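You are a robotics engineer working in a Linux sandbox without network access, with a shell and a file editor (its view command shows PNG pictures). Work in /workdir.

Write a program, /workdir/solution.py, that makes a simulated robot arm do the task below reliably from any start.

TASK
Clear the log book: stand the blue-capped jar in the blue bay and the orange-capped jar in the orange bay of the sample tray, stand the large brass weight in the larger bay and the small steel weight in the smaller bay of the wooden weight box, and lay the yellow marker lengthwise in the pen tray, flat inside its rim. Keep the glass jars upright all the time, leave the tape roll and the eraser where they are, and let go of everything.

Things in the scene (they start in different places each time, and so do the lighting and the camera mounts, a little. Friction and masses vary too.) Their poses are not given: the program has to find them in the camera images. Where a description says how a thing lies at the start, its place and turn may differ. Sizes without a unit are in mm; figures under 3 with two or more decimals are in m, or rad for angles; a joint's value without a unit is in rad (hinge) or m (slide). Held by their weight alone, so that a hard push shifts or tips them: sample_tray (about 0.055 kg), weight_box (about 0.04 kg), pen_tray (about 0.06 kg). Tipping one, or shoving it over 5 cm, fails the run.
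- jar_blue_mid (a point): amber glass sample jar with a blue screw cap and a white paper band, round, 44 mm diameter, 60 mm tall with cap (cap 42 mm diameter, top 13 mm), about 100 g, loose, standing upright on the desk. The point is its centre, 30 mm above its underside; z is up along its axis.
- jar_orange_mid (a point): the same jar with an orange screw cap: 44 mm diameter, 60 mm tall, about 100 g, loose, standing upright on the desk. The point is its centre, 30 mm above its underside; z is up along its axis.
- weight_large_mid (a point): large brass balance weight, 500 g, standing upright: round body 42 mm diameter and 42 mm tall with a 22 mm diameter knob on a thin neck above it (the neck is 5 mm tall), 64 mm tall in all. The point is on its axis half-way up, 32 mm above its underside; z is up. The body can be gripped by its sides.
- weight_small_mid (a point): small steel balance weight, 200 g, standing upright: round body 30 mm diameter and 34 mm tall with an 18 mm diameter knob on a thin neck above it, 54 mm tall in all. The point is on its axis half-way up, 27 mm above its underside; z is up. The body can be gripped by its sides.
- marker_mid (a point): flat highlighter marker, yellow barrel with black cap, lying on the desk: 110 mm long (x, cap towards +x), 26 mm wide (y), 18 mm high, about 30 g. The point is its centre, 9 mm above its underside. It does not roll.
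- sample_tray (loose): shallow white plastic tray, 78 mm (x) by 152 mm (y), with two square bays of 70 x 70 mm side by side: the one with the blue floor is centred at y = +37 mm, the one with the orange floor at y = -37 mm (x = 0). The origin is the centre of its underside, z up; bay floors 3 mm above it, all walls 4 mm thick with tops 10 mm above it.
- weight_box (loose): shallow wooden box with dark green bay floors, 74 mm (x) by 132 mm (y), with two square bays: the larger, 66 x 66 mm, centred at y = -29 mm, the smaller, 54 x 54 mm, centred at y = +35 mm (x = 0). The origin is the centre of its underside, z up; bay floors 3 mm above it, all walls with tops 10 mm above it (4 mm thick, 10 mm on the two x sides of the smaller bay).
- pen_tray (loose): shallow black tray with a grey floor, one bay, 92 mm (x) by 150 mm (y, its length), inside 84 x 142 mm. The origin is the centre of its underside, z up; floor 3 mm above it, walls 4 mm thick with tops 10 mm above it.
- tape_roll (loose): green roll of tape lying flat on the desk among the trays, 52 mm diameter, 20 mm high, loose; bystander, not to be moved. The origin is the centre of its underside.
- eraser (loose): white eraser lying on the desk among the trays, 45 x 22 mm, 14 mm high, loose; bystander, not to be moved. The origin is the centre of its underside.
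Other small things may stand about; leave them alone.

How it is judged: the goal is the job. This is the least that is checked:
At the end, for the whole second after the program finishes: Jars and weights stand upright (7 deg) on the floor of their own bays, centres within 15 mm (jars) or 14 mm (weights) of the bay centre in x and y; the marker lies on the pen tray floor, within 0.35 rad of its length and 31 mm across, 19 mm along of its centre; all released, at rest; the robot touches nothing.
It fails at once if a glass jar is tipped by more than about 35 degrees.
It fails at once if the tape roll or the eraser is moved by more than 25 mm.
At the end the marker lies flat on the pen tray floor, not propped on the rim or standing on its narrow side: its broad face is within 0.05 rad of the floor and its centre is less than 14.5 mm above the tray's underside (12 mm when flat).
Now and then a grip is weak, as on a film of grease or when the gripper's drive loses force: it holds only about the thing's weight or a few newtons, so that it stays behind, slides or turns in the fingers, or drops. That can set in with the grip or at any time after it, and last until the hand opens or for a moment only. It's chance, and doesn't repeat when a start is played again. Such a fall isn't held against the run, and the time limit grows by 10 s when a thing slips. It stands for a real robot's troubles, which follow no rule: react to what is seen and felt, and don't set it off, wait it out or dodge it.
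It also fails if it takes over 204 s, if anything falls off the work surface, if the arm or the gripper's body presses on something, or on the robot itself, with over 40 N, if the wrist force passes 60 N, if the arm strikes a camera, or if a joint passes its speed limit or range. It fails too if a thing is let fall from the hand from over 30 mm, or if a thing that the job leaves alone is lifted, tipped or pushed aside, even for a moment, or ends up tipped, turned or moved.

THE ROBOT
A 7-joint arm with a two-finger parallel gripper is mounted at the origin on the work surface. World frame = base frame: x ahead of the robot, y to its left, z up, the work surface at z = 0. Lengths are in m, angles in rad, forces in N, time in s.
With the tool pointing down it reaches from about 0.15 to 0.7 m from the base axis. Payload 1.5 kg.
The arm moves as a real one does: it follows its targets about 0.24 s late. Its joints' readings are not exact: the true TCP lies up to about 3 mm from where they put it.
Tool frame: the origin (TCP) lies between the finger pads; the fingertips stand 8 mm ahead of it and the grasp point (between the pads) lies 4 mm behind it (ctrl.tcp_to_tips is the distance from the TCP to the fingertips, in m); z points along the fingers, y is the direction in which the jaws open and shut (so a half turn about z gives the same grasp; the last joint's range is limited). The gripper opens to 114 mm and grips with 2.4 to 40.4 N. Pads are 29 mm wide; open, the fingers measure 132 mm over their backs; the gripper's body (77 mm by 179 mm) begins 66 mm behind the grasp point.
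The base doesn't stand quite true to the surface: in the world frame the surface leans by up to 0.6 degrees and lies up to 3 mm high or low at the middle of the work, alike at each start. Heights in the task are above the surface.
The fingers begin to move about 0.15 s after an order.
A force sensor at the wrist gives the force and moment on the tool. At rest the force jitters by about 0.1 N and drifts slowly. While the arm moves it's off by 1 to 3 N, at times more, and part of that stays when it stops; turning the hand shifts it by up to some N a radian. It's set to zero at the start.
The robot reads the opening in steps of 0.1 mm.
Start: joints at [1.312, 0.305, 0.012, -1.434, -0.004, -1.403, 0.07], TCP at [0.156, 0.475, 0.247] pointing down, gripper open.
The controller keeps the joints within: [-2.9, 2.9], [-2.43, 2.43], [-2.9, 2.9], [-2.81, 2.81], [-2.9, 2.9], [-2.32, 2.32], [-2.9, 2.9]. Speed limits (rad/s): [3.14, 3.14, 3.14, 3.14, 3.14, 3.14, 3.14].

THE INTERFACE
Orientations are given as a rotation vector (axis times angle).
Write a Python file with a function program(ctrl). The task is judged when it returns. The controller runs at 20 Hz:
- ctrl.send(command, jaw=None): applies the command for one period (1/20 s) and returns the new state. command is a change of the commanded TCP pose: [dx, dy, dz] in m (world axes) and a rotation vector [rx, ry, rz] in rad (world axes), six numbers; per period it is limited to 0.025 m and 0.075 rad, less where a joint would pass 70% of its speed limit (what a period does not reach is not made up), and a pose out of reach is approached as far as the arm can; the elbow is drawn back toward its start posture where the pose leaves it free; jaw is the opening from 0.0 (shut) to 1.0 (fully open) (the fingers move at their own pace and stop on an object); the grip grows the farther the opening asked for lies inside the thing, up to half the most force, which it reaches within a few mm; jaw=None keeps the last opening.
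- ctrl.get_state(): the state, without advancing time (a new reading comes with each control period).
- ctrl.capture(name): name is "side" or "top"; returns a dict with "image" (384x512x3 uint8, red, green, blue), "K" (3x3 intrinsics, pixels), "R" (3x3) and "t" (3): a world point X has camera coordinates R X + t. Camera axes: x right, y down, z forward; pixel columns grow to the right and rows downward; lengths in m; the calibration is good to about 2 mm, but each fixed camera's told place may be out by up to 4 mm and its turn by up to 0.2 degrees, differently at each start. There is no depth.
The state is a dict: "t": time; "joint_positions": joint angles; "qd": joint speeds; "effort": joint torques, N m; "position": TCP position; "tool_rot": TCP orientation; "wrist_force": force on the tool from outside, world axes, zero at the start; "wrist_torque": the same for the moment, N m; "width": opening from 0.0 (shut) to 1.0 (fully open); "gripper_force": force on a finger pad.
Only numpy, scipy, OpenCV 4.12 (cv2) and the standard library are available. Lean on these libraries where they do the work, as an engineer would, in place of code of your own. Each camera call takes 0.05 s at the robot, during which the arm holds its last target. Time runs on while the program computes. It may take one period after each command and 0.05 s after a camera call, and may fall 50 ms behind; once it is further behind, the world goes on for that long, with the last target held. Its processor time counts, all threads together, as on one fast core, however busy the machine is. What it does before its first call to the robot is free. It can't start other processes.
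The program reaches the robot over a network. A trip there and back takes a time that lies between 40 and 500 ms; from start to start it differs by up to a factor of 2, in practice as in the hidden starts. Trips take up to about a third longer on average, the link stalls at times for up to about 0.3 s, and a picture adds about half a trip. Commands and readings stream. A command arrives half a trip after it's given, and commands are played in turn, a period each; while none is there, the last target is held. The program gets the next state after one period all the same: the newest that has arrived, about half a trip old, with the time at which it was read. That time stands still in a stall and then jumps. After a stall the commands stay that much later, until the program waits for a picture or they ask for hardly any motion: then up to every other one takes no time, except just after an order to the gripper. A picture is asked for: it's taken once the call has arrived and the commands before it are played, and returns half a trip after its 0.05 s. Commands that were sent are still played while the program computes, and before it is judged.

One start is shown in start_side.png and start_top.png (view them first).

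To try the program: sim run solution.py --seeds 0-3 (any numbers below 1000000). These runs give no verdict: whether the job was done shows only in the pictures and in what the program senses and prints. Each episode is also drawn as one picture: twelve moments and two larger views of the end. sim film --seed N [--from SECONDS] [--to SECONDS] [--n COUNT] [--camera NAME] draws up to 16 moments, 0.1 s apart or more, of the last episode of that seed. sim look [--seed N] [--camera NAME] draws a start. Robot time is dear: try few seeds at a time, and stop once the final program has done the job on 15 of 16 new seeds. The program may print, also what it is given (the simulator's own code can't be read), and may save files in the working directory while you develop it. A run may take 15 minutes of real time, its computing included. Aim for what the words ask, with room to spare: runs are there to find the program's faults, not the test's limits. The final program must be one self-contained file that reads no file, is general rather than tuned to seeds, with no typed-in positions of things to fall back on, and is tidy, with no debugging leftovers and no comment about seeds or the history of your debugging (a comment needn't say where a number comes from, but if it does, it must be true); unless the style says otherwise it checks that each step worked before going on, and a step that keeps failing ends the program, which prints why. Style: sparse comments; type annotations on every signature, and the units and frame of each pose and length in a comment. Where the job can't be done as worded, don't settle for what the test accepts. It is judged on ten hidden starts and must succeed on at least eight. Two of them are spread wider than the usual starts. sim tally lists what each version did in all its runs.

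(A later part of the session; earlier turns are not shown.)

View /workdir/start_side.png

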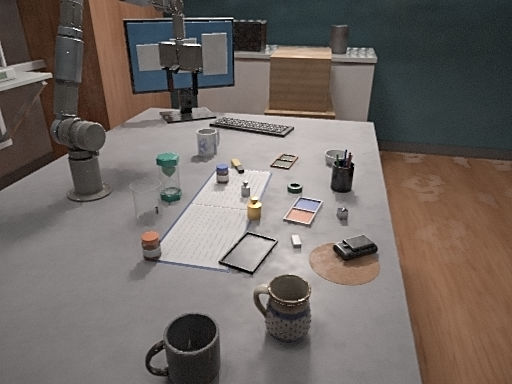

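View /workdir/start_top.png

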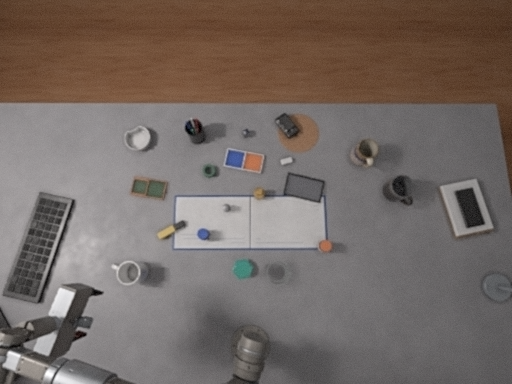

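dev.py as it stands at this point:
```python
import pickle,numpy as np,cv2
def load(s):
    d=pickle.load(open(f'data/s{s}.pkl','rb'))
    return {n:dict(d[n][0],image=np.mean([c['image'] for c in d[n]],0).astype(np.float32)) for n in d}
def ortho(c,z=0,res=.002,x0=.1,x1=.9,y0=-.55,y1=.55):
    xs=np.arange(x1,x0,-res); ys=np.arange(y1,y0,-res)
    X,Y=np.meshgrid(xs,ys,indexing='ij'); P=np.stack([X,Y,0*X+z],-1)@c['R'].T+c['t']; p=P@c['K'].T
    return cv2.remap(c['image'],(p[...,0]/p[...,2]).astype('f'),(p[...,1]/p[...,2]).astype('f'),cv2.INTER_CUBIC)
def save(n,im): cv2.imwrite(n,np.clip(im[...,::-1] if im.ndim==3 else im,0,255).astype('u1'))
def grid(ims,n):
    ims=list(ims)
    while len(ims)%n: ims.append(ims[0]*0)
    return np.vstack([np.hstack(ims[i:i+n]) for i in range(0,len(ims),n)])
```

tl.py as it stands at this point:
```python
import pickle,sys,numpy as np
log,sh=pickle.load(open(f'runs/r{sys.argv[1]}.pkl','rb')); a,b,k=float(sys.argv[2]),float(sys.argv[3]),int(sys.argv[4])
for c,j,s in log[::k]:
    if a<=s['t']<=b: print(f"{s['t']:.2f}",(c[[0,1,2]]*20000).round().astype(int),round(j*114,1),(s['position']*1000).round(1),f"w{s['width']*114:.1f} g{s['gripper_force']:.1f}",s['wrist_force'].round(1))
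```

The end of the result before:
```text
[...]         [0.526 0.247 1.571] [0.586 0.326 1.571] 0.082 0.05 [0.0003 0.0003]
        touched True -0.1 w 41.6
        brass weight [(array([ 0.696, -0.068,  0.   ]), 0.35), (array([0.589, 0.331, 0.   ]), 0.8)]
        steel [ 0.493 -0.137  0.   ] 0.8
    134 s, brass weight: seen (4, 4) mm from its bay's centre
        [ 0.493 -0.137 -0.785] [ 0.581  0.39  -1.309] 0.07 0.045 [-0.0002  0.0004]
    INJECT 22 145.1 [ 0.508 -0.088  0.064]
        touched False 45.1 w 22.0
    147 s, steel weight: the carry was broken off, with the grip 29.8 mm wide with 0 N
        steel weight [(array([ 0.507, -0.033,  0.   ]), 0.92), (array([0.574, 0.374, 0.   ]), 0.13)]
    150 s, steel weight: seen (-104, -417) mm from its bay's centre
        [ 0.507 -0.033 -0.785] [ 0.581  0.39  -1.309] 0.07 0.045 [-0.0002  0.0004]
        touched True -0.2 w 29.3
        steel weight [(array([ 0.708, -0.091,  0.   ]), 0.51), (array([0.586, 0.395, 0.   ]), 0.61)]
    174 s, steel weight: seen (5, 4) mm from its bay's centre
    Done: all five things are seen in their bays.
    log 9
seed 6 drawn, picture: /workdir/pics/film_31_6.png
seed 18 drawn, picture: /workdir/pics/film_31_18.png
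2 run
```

```bash
cd /workdir; python3 -c "
from dev import *
log,sh=pickle.load(open('runs/r8.pkl','rb'))
ims=[]
for i in (2,3):
  for k in(0,2):
    c=sh[4*i+k]; q=c['K']@(c['R']@np.r_[.58,.26,.03]+c['t']); ims.append(cv2.resize(cv2.getRectSubPix(c['image'],(70,50),tuple(q[:2]/q[2])),None,fx=9,fy=9,interpolation=cv2.INTER_CUBIC))
save('m.png',grid(ims,2))"; python3 tl.py 8 56.4 58.5 2; sim tally
```

View /workdir/m.png

```text
56.40 [119  27   0] 36.0 [462.3 233.9  75.6] w43.4 g20.2 [ 0.3  0.6 -1.1]
56.51 [127   7   0] 36.0 [467.3 237.9  75. ] w43.4 g20.2 [-0.6  0.5 -0.8]
56.61 [130   0   0] 36.0 [474.5 242.8  74.3] w43.4 g20.2 [-0.4  0.1 -1.2]
56.70 [130   0   0] 36.0 [481.9 248.5  73.9] w43.4 g20.2 [-0.   0.3 -0.4]
56.80 [130   0   0] 36.0 [491.4 254.3  73.7] w43.4 g20.2 [-0.2  0.2 -1.3]
56.90 [130  -1   0] 36.0 [502.3 258.   73.7] w43.4 g20.2 [-0.3  0.6 -1.4]
57.00 [104  -1   0] 36.0 [514.2 260.   73.7] w43.4 g20.2 [ 0.5 -0.4 -1.4]
57.11 [75 -1  0] 36.0 [527.8 261.   73.6] w43.4 g20.2 [-0.5 -0.4 -1.4]
57.20 [46 -1  0] 36.0 [539.5 261.4  73.6] w43.4 g20.2 [-0.9  0.9 -1.7]
57.30 [17 -1  0] 36.0 [552.4 261.6  73.6] w43.4 g20.2 [-0.6  0.6 -0.9]
57.40 [0 0 0] 36.0 [565.1 261.7  73.7] w44.7 g0.0 [0.1 0.  0. ]
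57.49 [0 0 0] 36.0 [576.4 262.1  74.2] w45.3 g0.0 [-0.1  0.1  0.7]
57.61 [0 0 0] 36.0 [586.7 261.1  74.2] w42.3 g0.0 [ 0.2 -0.3  0.7]
57.70 [0 0 0] 36.0 [592.  259.6  73.8] w37.0 g0.0 [-0.2  0.5  0.7]
57.79 [0 0 0] 36.0 [595.1 258.4  73.5] w36.2 g0.0 [ 0.   0.2 -0.5]
57.89 [0 0 0] 36.0 [596.1 259.4  73.2] w36.0 g0.0 [ 0.1 -0.1 -0. ]
58.00 [0 0 0] 36.0 [596.6 260.   73. ] w36.0 g0.0 [-0.4  0.2  0.1]
58.10 [0 0 0] 36.0 [596.7 260.4  73. ] w36.0 g0.0 [-0.1  0.2  0.2]
58.20 [0 0 0] 58.0 [596.6 260.8  72.9] w36.0 g0.0 [-0.5  0.4  0.2]
58.29 [0 0 0] 58.0 [596.5 261.2  72.9] w36.0 g0.0 [-0.2  0.5  0. ]
58.39 [0 0 0] 58.0 [596.3 261.7  72.9] w36.0 g0.0 [-0.4  0.5  0.2]
58.50 [0 0 0] 58.0 [596.5 261.2  72.9] w36.0 g0.0 [-0.4  0.5  0.2]
version 1, grab.py: 1 runs, on seeds 0; peak wrist force 0 N, highest fall 0 mm, largest shift of a thing to be left alone 0 mm
version 2, grab.py: 19 runs, on seeds 1-19; peak wrist force 0 N, highest fall 0 mm, largest shift of a thing to be left alone 0 mm
version 3, probe.py: 1 runs, on seeds 0; peak wrist force 18 N, highest fall 0 mm, largest shift of a thing to be left alone 0 mm
version 4, dbg.py: 1 runs, on seeds 0; peak wrist force 11 N, highest fall 0 mm, largest shift of a thing to be left alone 0 mm
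version 5, dbg.py: 3 runs, on seeds 13-15; peak wrist force 15 N, highest fall 0 mm, largest shift of a thing to be left alone 0 mm
version 6, dbg.py: 4 runs, on seeds 20-23; peak wrist force 12 N, highest fall 0 mm, largest shift of a thing to be left alone 0 mm
version 7, inj.py: 2 runs, on seeds 6,18; peak wrist force 12 N, highest fall 49 mm, largest shift of a thing to be left alone 0 mm
The program as it stands hasn't run.
```

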